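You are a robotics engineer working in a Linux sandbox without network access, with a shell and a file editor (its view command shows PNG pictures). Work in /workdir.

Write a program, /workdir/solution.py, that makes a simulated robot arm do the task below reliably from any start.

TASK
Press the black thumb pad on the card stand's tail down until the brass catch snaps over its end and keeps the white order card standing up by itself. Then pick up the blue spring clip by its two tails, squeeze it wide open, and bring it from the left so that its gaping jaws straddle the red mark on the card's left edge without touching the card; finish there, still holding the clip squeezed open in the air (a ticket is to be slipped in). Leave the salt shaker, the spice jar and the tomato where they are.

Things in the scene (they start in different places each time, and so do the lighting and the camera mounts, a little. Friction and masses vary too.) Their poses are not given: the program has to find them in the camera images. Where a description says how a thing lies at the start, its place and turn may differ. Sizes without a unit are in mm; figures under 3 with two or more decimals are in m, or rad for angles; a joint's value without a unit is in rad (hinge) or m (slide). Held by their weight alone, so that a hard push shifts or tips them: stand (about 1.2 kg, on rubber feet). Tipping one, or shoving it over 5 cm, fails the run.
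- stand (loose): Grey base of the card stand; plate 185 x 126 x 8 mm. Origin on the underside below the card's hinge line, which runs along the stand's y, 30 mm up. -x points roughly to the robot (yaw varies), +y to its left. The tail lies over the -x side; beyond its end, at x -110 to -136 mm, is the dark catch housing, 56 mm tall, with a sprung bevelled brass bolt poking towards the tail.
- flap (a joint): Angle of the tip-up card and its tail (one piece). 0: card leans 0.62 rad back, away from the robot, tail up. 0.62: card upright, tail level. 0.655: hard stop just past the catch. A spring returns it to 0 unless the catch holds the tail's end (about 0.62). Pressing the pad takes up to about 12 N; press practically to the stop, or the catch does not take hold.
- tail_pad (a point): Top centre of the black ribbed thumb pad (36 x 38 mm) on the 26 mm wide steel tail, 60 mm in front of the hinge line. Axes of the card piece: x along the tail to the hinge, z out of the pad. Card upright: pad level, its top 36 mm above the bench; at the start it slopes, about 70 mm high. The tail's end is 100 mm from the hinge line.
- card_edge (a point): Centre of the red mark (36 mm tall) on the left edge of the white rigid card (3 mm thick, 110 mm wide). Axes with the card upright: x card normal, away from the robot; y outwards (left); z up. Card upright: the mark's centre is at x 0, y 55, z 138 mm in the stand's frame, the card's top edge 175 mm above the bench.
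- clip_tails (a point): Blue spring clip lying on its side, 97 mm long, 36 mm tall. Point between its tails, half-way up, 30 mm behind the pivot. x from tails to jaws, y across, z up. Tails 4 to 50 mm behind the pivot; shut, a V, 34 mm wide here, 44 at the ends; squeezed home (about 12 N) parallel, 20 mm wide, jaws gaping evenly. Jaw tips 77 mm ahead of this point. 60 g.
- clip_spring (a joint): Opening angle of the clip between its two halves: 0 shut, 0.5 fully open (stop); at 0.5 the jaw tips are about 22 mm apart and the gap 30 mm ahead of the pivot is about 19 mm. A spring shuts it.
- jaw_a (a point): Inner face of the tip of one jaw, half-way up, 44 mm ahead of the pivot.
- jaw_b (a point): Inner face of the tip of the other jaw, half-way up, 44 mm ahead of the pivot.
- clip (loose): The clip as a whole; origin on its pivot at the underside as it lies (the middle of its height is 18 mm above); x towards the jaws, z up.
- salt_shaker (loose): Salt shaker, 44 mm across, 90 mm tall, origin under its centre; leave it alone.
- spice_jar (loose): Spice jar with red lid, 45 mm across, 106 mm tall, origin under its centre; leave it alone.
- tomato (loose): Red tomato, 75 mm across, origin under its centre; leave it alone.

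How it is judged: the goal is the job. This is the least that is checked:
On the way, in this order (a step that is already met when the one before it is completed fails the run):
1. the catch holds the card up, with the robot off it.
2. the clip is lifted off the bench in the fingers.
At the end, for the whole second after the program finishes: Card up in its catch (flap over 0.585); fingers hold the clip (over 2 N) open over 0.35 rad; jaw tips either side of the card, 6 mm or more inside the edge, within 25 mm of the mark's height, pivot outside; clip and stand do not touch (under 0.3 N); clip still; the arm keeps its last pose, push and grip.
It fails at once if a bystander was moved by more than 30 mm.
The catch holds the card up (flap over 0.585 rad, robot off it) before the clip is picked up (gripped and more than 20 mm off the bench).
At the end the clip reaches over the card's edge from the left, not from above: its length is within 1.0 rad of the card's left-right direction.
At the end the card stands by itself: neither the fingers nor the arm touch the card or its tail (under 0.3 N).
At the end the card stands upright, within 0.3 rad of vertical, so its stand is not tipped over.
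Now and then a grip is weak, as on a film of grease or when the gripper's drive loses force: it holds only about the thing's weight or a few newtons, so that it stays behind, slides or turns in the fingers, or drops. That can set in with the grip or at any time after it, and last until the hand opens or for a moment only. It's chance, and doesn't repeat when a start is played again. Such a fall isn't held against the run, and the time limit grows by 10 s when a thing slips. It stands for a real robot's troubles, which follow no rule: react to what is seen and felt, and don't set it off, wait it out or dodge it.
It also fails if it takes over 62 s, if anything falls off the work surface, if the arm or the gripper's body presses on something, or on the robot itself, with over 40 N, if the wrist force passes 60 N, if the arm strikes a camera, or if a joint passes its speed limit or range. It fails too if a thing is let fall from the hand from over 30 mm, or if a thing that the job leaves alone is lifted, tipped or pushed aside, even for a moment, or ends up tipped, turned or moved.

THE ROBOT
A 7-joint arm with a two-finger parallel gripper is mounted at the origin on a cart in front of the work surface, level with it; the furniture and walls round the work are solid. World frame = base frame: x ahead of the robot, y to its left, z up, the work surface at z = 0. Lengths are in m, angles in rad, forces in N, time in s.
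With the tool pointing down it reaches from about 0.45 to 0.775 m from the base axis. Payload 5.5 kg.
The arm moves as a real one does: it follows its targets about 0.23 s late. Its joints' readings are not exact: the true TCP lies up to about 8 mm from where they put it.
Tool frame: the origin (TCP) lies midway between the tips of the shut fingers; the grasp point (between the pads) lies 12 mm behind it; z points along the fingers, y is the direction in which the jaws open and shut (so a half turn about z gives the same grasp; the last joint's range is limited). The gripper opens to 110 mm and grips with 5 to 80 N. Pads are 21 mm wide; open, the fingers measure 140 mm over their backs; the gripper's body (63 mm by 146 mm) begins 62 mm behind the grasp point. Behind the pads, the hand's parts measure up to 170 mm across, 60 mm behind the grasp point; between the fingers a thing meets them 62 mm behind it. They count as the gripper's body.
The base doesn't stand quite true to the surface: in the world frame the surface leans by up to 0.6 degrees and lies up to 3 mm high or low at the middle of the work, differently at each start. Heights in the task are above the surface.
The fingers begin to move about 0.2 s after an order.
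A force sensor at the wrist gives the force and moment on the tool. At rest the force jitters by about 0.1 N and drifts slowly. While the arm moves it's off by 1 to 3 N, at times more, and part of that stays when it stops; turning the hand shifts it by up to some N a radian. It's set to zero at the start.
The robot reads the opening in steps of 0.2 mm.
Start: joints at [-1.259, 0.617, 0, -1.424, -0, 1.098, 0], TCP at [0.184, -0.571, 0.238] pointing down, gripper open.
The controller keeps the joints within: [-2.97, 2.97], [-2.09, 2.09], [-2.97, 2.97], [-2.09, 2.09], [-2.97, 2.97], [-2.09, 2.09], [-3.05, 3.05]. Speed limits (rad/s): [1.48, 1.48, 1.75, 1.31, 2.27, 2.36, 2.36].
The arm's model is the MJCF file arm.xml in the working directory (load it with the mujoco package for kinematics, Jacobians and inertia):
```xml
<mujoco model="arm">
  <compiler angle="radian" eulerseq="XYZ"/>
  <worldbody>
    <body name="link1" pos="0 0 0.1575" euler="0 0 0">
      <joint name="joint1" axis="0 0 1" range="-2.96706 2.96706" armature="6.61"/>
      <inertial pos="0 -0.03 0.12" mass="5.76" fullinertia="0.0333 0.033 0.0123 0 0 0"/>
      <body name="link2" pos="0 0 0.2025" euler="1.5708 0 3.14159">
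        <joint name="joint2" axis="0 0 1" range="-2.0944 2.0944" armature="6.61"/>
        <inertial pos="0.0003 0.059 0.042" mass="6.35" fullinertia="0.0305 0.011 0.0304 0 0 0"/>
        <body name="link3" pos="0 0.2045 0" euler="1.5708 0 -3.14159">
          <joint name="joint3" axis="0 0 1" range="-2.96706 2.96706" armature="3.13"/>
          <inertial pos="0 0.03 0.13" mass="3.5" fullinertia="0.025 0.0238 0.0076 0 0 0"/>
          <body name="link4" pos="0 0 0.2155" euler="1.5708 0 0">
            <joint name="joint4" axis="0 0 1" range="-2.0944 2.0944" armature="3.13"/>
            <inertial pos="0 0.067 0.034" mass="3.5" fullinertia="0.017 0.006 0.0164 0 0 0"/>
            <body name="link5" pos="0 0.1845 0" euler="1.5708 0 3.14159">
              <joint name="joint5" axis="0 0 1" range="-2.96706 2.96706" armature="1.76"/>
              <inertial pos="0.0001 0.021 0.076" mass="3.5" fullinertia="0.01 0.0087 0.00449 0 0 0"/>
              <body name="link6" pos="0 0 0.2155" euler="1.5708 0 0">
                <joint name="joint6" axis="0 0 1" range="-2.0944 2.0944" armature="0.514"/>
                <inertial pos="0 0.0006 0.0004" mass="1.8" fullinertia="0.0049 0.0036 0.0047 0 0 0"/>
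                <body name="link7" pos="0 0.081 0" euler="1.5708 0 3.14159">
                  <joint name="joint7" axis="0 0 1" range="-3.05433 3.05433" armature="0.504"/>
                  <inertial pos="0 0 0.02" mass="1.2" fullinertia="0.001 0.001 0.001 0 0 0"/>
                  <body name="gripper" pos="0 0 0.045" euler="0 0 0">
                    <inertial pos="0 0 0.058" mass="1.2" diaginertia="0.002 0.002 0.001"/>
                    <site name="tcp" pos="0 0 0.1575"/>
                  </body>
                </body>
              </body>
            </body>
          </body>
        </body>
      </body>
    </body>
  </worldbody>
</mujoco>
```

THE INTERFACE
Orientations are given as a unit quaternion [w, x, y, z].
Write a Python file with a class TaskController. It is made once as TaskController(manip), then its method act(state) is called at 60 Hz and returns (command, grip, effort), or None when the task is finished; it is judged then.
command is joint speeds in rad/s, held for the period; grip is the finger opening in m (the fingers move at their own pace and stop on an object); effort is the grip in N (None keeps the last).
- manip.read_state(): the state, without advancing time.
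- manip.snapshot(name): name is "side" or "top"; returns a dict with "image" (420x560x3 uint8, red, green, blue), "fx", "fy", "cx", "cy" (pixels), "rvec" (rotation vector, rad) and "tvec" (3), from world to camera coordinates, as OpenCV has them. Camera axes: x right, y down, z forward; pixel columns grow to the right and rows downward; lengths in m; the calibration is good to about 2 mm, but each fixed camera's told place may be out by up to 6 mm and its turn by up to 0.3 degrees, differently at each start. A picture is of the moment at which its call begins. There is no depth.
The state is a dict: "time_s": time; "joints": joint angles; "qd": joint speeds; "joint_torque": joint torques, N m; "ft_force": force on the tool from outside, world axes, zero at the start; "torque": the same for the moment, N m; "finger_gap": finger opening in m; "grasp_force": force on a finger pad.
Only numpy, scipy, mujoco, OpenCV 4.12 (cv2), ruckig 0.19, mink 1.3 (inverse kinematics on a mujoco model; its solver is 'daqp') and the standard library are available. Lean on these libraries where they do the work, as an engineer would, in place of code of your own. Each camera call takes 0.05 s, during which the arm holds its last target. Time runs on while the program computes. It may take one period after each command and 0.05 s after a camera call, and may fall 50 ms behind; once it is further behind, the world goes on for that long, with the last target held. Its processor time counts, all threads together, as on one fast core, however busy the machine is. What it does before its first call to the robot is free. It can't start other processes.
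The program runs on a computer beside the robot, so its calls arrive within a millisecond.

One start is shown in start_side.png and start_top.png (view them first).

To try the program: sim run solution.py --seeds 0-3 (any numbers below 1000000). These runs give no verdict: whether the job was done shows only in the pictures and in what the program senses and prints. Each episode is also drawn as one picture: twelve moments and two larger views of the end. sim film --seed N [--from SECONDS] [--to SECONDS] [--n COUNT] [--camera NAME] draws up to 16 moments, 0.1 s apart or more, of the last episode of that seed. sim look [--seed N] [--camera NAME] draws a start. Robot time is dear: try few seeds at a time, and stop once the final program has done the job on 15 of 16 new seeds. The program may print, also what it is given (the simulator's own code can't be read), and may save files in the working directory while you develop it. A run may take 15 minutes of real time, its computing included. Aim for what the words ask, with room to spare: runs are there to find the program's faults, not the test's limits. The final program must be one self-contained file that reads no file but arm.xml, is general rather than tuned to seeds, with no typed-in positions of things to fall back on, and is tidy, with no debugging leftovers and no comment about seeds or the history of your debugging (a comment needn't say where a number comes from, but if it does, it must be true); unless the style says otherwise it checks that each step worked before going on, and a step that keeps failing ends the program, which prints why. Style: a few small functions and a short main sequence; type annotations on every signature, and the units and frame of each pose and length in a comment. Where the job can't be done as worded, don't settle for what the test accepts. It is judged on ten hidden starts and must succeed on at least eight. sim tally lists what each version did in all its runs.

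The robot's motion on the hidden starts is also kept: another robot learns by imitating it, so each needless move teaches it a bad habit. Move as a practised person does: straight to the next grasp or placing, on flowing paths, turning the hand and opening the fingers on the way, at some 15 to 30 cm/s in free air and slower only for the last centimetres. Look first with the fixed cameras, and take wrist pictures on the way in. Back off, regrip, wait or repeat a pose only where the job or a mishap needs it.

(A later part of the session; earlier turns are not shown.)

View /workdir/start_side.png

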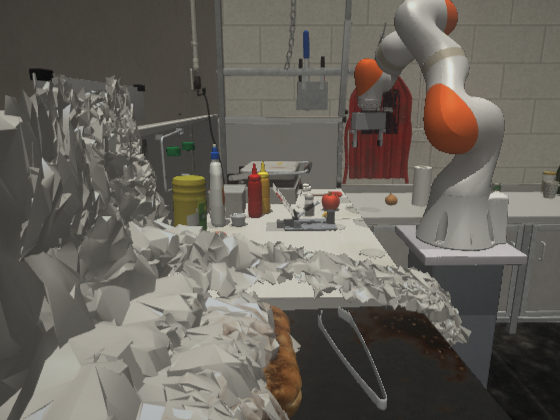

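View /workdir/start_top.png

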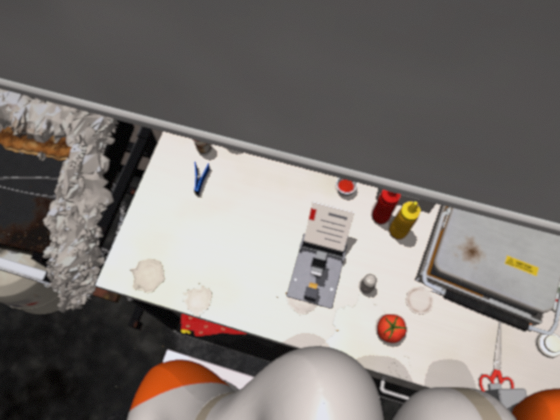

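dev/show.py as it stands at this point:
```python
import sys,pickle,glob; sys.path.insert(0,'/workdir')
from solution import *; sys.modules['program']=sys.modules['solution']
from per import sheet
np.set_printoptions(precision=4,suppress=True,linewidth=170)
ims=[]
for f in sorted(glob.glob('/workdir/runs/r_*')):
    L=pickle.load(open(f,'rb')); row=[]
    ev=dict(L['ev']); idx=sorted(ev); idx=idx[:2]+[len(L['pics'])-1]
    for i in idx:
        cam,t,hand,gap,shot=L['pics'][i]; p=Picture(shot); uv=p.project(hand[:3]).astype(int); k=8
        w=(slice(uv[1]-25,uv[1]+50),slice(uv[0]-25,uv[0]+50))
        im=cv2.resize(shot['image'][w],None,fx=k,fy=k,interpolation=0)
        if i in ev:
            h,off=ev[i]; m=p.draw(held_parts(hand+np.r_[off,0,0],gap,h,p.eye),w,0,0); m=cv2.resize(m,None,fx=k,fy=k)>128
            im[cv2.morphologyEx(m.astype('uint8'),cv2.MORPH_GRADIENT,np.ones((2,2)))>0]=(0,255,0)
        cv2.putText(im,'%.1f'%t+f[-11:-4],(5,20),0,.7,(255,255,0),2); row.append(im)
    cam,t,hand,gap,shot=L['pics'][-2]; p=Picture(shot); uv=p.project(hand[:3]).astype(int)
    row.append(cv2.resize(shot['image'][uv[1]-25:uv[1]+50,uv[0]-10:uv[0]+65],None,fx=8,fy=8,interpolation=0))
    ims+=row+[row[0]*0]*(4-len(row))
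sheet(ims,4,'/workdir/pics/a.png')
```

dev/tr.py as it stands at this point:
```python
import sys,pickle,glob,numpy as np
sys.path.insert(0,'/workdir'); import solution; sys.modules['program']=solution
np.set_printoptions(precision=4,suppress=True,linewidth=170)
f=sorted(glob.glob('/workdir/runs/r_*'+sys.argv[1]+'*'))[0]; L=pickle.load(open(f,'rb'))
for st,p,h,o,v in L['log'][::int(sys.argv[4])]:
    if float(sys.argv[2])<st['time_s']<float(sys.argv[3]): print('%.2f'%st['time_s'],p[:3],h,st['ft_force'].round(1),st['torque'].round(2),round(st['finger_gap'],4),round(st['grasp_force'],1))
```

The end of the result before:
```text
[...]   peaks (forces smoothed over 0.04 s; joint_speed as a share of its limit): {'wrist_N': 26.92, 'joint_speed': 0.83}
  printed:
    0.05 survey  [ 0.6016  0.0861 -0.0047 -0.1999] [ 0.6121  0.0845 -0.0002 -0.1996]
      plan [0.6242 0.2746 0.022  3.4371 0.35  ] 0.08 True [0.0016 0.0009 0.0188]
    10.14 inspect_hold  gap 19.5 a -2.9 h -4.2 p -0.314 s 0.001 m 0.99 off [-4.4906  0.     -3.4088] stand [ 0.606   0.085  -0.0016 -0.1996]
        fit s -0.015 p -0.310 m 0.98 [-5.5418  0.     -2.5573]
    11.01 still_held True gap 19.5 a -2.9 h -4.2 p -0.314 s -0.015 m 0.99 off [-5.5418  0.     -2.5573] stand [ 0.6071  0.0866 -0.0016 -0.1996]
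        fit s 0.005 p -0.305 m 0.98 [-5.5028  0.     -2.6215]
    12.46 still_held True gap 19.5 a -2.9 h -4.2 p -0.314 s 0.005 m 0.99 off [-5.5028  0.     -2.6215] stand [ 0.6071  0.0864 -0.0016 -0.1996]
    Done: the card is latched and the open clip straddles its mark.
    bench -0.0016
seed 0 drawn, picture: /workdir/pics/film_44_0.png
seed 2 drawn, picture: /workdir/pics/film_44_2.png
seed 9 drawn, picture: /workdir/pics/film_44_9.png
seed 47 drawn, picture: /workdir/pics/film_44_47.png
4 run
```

```bash
cd /workdir/dev; export OMP_NUM_THREADS=1 OPENBLAS_NUM_THREADS=1; cp ../runs/* ../keep/; python show.py; python tr.py 2117 6.8 19 8
```

View /workdir/pics/a.png

```text
6.93 [0.6286 0.1796 0.0881] [0.5848 0.1281 0.0974 3.3064 0.1394] [-0.7  1.   0.4] [-0.04  0.22 -0.01] 0.08 0.0
7.07 [0.6519 0.2041 0.0827] [0.6099 0.1565 0.092  3.3203 0.2048] [-0.3  2.1 -0.3] [-0.04  0.31  0.01] 0.08 0.0
7.20 [0.6619 0.2141 0.0741] [0.6343 0.1835 0.0866 3.3344 0.2697] [ 0.2  2.1 -0.5] [-0.02  0.32  0.03] 0.08 0.0
7.33 [0.6625 0.2147 0.0627] [0.6516 0.2025 0.08   3.3451 0.3181] [0.3 1.9 0.7] [-0.03  0.38  0.02] 0.08 0.0
7.47 [0.6625 0.2147 0.0512] [0.6591 0.2108 0.0706 3.3502 0.3398] [-0.9  1.9  0. ] [-0.07  0.45  0.  ] 0.08 0.0
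7.60 [0.6625 0.2147 0.0397] [0.6615 0.2136 0.0597 3.353  0.3469] [-1.1  1.6  0. ] [-0.11  0.47 -0.  ] 0.08 0.0
7.73 [0.6625 0.2147 0.0282] [0.6622 0.2144 0.0484 3.3551 0.3491] [-0.9  1.3  0.3] [-0.12  0.49  0.  ] 0.08 0.0
7.87 [0.6625 0.2147 0.0223] [0.6625 0.2146 0.037  3.3571 0.3497] [-1.1  1.5 -1.1] [-0.12  0.5  -0.02] 0.08 0.0
8.00 [0.6625 0.2147 0.0222] [0.6624 0.2146 0.0279 3.359  0.3497] [-1.1  1.4 -1. ] [-0.13  0.51  0.01] 0.08 0.0
8.13 [0.6625 0.2147 0.0222] [0.6624 0.2146 0.0239 3.3602 0.3498] [-1.1  1.3 -0.5] [-0.13  0.49  0.  ] 0.08 0.0
8.27 [0.6625 0.2147 0.0222] [0.6624 0.2147 0.0227 3.3606 0.3499] [-1.1  1.3 -0.1] [-0.13  0.48 -0.  ] 0.0612 0.0
8.40 [0.6625 0.2147 0.0222] [0.6625 0.2147 0.0223 3.3607 0.35  ] [-1.2  1.5 -0.2] [-0.11  0.49  0.01] 0.0457 0.0
8.53 [0.6625 0.2147 0.0222] [0.6625 0.2147 0.0223 3.3607 0.3502] [-1.3  1.4  1.1] [-0.07  0.37  0.02] 0.0324 5.4
8.67 [0.6625 0.2147 0.0222] [0.6626 0.2148 0.0223 3.3608 0.3503] [-1.2  0.8  2.5] [-0.21  0.34 -0.02] 0.02 28.8
8.80 [0.6625 0.2147 0.0261] [0.6626 0.2147 0.0223 3.3608 0.3503] [-1.3  1.6  1.9] [-0.08  0.37  0.02] 0.02 28.8
8.93 [0.6625 0.2147 0.0444] [0.6623 0.2146 0.0238 3.3608 0.3497] [-1.   1.4 -2.2] [-0.13  0.54  0.02] 0.02 28.7
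9.07 [0.6625 0.2147 0.0768] [0.6623 0.2146 0.0336 3.3608 0.3493] [-1.5  1.3 -2.7] [-0.15  0.55  0.01] 0.02 28.7
9.20 [0.6623 0.2145 0.1114] [0.6625 0.2146 0.056  3.3608 0.3493] [-1.3  1.3 -1.9] [-0.15  0.54  0.01] 0.02 28.7
9.33 [0.6573 0.2085 0.1345] [0.6629 0.2147 0.0866 3.3611 0.3499] [-1.1  1.9 -1.1] [-0.11  0.47  0.02] 0.02 28.7
9.47 [0.6501 0.1977 0.142 ] [0.6607 0.2121 0.115  3.373  0.3505] [-0.5  1.6  0.1] [-0.07  0.46  0.03] 0.02 28.7
9.60 [0.643  0.1868 0.1422] [0.6552 0.2046 0.1323 3.4248 0.3495] [-1.7  2.2  0.8] [-0.12  0.46  0.01] 0.02 28.7
9.78 [0.6355 0.1763 0.1418] [0.6463 0.1919 0.1399 3.5676 0.3463] [-1.6 -0.1  0.4] [-0.28  0.49  0.02] 0.02 28.7
9.92 [0.6215 0.1733 0.1348] [0.6416 0.1852 0.1412 3.6727 0.3462] [-1.1  1.6 -0. ] [-0.26  0.43  0.03] 0.02 28.7
10.05 [0.6046 0.1758 0.1244] [0.6343 0.1787 0.1397 3.8124 0.3391] [-1.2  0.7  0.6] [-0.35  0.32 -0.02] 0.02 28.7
10.18 [0.5877 0.1785 0.114 ] [0.6187 0.1759 0.1316 3.9865 0.3133] [-0.8  1.  -0.5] [-0.4   0.3   0.02] 0.02 28.7
10.32 [0.5708 0.1811 0.1036] [0.6013 0.177  0.1216 4.0959 0.2835] [-1.   0.9 -0.2] [-0.36  0.24  0.03] 0.02 28.7
10.45 [0.5539 0.1837 0.0932] [0.584  0.1793 0.1113 4.1242 0.2515] [-1.9  1.3 -1. ] [-0.33  0.19  0.03] 0.02 28.7
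10.58 [0.537  0.1864 0.0828] [0.5669 0.1818 0.1008 4.077  0.2173] [-1.6  1.3 -0.9] [-0.27  0.17  0.05] 0.02 28.7
10.72 [0.5202 0.189  0.0725] [0.5502 0.1843 0.0906 3.9632 0.1828] [-1.9  1.  -1.5] [-0.22  0.18  0.03] 0.02 28.7
10.85 [0.5033 0.1916 0.0621] [0.5344 0.1867 0.081  3.8104 0.1509] [-1.2  0.9  0.2] [-0.15  0.17  0.03] 0.02 28.7
10.98 [0.4864 0.1943 0.0517] [0.5187 0.1892 0.0714 3.6356 0.1199] [-0.8  1.8  0.1] [-0.08  0.13  0.03] 0.02 28.7
11.12 [0.4697 0.1969 0.0413] [0.5012 0.1922 0.0606 3.4428 0.0853] [-1.7  2.2  0.2] [-0.05  0.11  0.  ] 0.02 28.7
11.25 [0.4605 0.1994 0.0335] [0.4833 0.1951 0.0494 3.2853 0.0501] [-0.3  1.1 -1.4] [-0.01  0.09 -0.  ] 0.0202 12.7
11.38 [0.46   0.1997 0.0287] [0.4694 0.1976 0.0399 3.1954 0.0209] [-1.5  0.7 -1.4] [-0.01  0.07  0.  ] 0.0202 12.7
11.52 [0.46   0.1999 0.0212] [0.463  0.199  0.0333 3.1627 0.0068] [-0.9  0.6 -0.6] [-0.01  0.05  0.  ] 0.0202 12.7
11.65 [0.46   0.2    0.0193] [0.4609 0.1996 0.0266 3.1527 0.002 ] [-1.2  0.8 -1.4] [-0.    0.    0.02] 0.0202 12.7
11.78 [0.4608 0.1996 0.0258] [0.4605 0.2    0.0232 3.1475 0.0011] [-2.9  1.9 14.1] [0.15 0.37 0.02] 0.0198 13.0
11.92 [0.4608 0.1996 0.0258] [0.4606 0.1997 0.0245 3.1496 0.0013] [-0.9  0.7 -0.8] [0.   0.   0.02] 0.029 4.8
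12.05 [0.4608 0.1996 0.0258] [0.4607 0.1997 0.0254 3.1509 0.0016] [-0.7  0.8 -0.5] [0.   0.03 0.02] 0.0726 0.0
12.18 [0.457  0.1996 0.0253] [0.4608 0.1997 0.0257 3.1514 0.0017] [-0.6  1.1 -0.3] [-0.02  0.   -0.01] 0.0795 0.0
12.32 [0.4456 0.1995 0.0237] [0.4591 0.1996 0.0255 3.1515 0.0017] [ 0.3  1.2 -0.1] [-0.   -0.05  0.  ] 0.08 0.0
12.45 [0.4359 0.1994 0.0223] [0.4524 0.1996 0.0246 3.1515 0.0013] [-0.4  1.6 -0.2] [-0.01 -0.02  0.01] 0.08 0.0
12.58 [0.4346 0.1994 0.0222] [0.443  0.1995 0.0233 3.1516 0.0005] [-0.9  1.3 -0.2] [-0.02  0.03  0.01] 0.08 0.0
12.72 [0.4346 0.1994 0.0222] [0.4374 0.1994 0.0225 3.1517 0.    ] [-0.9  1.1 -0.4] [0.   0.04 0.01] 0.08 0.0
12.85 [0.4346 0.1994 0.0222] [0.4355 0.1994 0.0223 3.1517 0.0001] [-1.   0.9 -0.4] [-0.01  0.03  0.  ] 0.0726 0.0
12.98 [0.4346 0.1994 0.0222] [ 0.4348  0.1994  0.0222  3.1517 -0.    ] [-0.8  0.9 -0.1] [-0.   -0.   -0.01] 0.0528 0.0
13.12 [0.4346 0.1994 0.0222] [ 0.4346  0.1994  0.0222  3.1516 -0.    ] [-0.7  0.9 -0.2] [-0.01 -0.    0.01] 0.039 0.0
13.25 [0.4346 0.1994 0.0222] [0.4346 0.1994 0.0222 3.1516 0.    ] [-0.7  0.7  0.1] [-0.01 -0.   -0.  ] 0.0257 11.5
13.38 [0.4346 0.1994 0.0228] [0.4346 0.1994 0.0222 3.1516 0.0001] [-0.6  0.9  0.7] [0.   0.01 0.02] 0.0195 30.0
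13.52 [0.4346 0.1994 0.0332] [ 0.4345  0.1994  0.0225  3.1516 -0.0001] [-0.5  0.8 -1.4] [-0.   -0.01 -0.  ] 0.0195 30.0
13.65 [0.4346 0.1994 0.0594] [ 0.4344  0.1993  0.0274  3.1516 -0.0004] [-0.3  1.1 -2.7] [-0.01  0.01  0.01] 0.0195 30.0
13.78 [0.4346 0.1994 0.0947] [ 0.4345  0.1994  0.0434  3.1516 -0.0006] [-0.8  1.3 -2.4] [-0.01  0.01  0.  ] 0.0195 30.0
13.92 [0.4364 0.1976 0.1249] [ 0.435   0.1996  0.0709  3.1516 -0.0004] [-0.7  0.5 -1.4] [0.   0.   0.01] 0.0195 30.0
14.05 [0.4483 0.1897 0.14  ] [0.4361 0.1989 0.1017 3.155  0.    ] [-1.2  2.2  0.4] [0.04 0.06 0.  ] 0.0195 30.0
14.18 [0.463  0.1815 0.1422] [0.4421 0.1946 0.1249 3.1833 0.0003] [-1.6  1.8  0.9] [ 0.    0.06 -0.  ] 0.0195 30.0
14.32 [0.4778 0.1733 0.1422] [0.4535 0.1876 0.1364 3.2634 0.0004] [-1.2  1.9  0.2] [0.02 0.02 0.01] 0.0195 30.0
14.45 [0.4925 0.165  0.1422] [0.467  0.1797 0.1404 3.4032 0.0002] [-1.1  1.3  0. ] [-0.    0.01  0.01] 0.0195 30.0
14.63 [0.5054 0.1586 0.1403] [0.4857 0.1691 0.1418 3.6355 0.0001] [-1.   1.3 -0.4] [-0.01 -0.02  0.03] 0.0195 30.0
14.77 [0.5066 0.1611 0.1308] [ 0.4968  0.1632  0.1413  3.7921 -0.0005] [-0.6  0.4  0.1] [-0.06 -0.05  0.04] 0.0195 30.0
14.90 [0.5017 0.1651 0.1202] [ 0.5036  0.1611  0.1362  3.9476 -0.0021] [-0.4  0.8  0.4] [-0.05 -0.07  0.04] 0.0195 30.0
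15.03 [0.4968 0.1692 0.1095] [ 0.5034  0.163   0.1275  4.0621 -0.0044] [-0.8  1.8 -0.8] [-0.02 -0.02  0.05] 0.0195 30.0
15.17 [0.4919 0.1733 0.0989] [ 0.5     0.1664  0.1174  4.1153 -0.0069] [-1.   0.9 -0.6] [-0.   -0.03  0.05] 0.0195 30.0
15.30 [0.4869 0.1774 0.0883] [ 0.4955  0.1703  0.107   4.1003 -0.0092] [-1.6  1.4 -1. ] [-0.02 -0.01  0.03] 0.0195 30.0
15.43 [0.482  0.1815 0.0777] [ 0.4907  0.1744  0.0964  4.0152 -0.0115] [-1.7  1.  -1.5] [ 0.   -0.02  0.04] 0.0195 30.0
15.57 [0.477  0.1856 0.0671] [ 0.4858  0.1785  0.0858  3.8679 -0.0137] [-2.   2.1 -0.6] [ 0.01 -0.01  0.03] 0.0195 30.0
15.70 [0.4721 0.1897 0.0565] [ 0.4809  0.1826  0.0752  3.6861 -0.016 ] [-1.4  1.  -0.7] [ 0.01 -0.02  0.02] 0.0195 30.0
15.83 [0.4672 0.1938 0.0459] [ 0.476   0.1867  0.0646  3.4965 -0.0183] [-1.4  1.  -0.2] [ 0.01 -0.03  0.02] 0.0195 30.0
15.97 [0.4622 0.1979 0.0359] [ 0.4711  0.1908  0.054   3.3322 -0.0207] [-1.2  1.5 -0.8] [-0.01 -0.04  0.01] 0.0195 30.0
16.10 [0.46   0.2    0.0323] [ 0.4661  0.1948  0.0437  3.2214 -0.0232] [-0.6  2.1 -1.3] [ 0.01 -0.01 -0.  ] 0.0224 13.0
16.23 [0.46   0.2    0.0271] [ 0.4622  0.1981  0.0365  3.1706 -0.0238] [-0.7  1.5 -1.5] [ 0.01 -0.02  0.  ] 0.0224 13.0
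16.37 [0.46   0.2    0.0201] [ 0.4607  0.1994  0.0313  3.1587 -0.0182] [-0.6  1.3 -0.2] [ 0.01 -0.03  0.01] 0.0224 13.0
16.50 [0.46   0.2    0.0192] [ 0.4602  0.1998  0.025   3.1516 -0.0097] [-0.8  1.  -1.4] [ 0.01 -0.01 -0.  ] 0.0224 13.0
16.63 [0.46   0.1999 0.0218] [ 0.4601  0.1999  0.0214  3.1453 -0.0036] [-6.3 -1.9 25.8] [-0.63  0.85 -0.01] 0.0224 13.2
16.77 [0.46   0.1999 0.0218] [ 0.4601  0.1999  0.021   3.1444 -0.0029] [-2.  -0.3  5.7] [-0.29  0.22 -0.01] 0.0224 13.0
16.90 [0.46   0.1999 0.0218] [ 0.46    0.1999  0.0214  3.1457 -0.004 ] [-0.6  1.  -0.2] [-0.02  0.02  0.  ] 0.0486 0.0
17.03 [0.4607 0.1999 0.0218] [ 0.46    0.1999  0.0217  3.1462 -0.0045] [-0.6  1.1 -0.3] [-0.01  0.01  0.02] 0.0778 0.0
17.17 [0.4665 0.1999 0.0221] [ 0.4603  0.1999  0.0218  3.1464 -0.0045] [-0.8  1.1 -0.3] [-0.01  0.03  0.  ] 0.08 0.0
17.30 [0.4684 0.1999 0.0222] [ 0.4632  0.1999  0.0219  3.1464 -0.0029] [-0.6  0.7 -0.4] [-0.    0.01  0.01] 0.08 0.0
17.43 [0.4684 0.1999 0.0222] [ 0.4665  0.1999  0.0221  3.1464 -0.001 ] [-0.5  0.9  0.1] [-0.02 -0.01 -0.  ] 0.08 0.0
17.57 [0.4684 0.1999 0.0222] [ 0.4678  0.1999  0.0221  3.1464 -0.0003] [-0.5  1.1  0. ] [-0.   -0.    0.01] 0.0752 0.0
17.70 [0.4684 0.1999 0.0222] [ 0.4683  0.1999  0.0222  3.1464 -0.0001] [-0.6  1.2  0.2] [-0.02 -0.02  0.01] 0.0547 0.0
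17.83 [0.4684 0.1999 0.0222] [ 0.4684  0.1999  0.0222  3.1464 -0.    ] [-0.7  1.2  0.3] [-0.04  0.01 -0.01] 0.0407 0.0
17.97 [0.4684 0.1999 0.0222] [0.4684 0.1999 0.0222 3.1464 0.    ] [-0.6  1.3  0.5] [ 0.01 -0.05  0.02] 0.0274 8.4
18.10 [0.4684 0.1999 0.0225] [0.4684 0.1999 0.0222 3.1464 0.    ] [-0.9  1.3  1. ] [-0.02  0.01 -0.  ] 0.0195 30.0
18.23 [0.4684 0.1999 0.0311] [ 0.4684  0.1999  0.0223  3.1464 -0.    ] [-0.9  1.3 -0.8] [-0.01 -0.02 -0.  ] 0.0195 30.0
18.37 [0.4684 0.1999 0.0553] [ 0.4683  0.1999  0.0262  3.1464 -0.0004] [-0.9  1.1 -2.3] [ 0. -0.  0.] 0.0195 30.0
18.50 [0.4684 0.1999 0.0903] [ 0.4684  0.1999  0.0407  3.1464 -0.0006] [-0.9  1.3 -2.4] [-0.02 -0.01  0.02] 0.0195 30.0
18.63 [0.4696 0.1988 0.1219] [ 0.4687  0.2001  0.0671  3.1464 -0.0005] [-1.2  0.9 -2.2] [ 0.    0.02 -0.  ] 0.0195 30.0
18.77 [0.4789 0.1913 0.139 ] [ 0.4696  0.1997  0.098   3.1486 -0.    ] [-1.6  1.3 -0. ] [0.02 0.05 0.  ] 0.0195 30.0
18.90 [0.4901 0.183  0.1422] [0.4743 0.1958 0.1227 3.1721 0.0004] [-1.3  2.2  1.3] [0.01 0.03 0.  ] 0.0195 30.0
```

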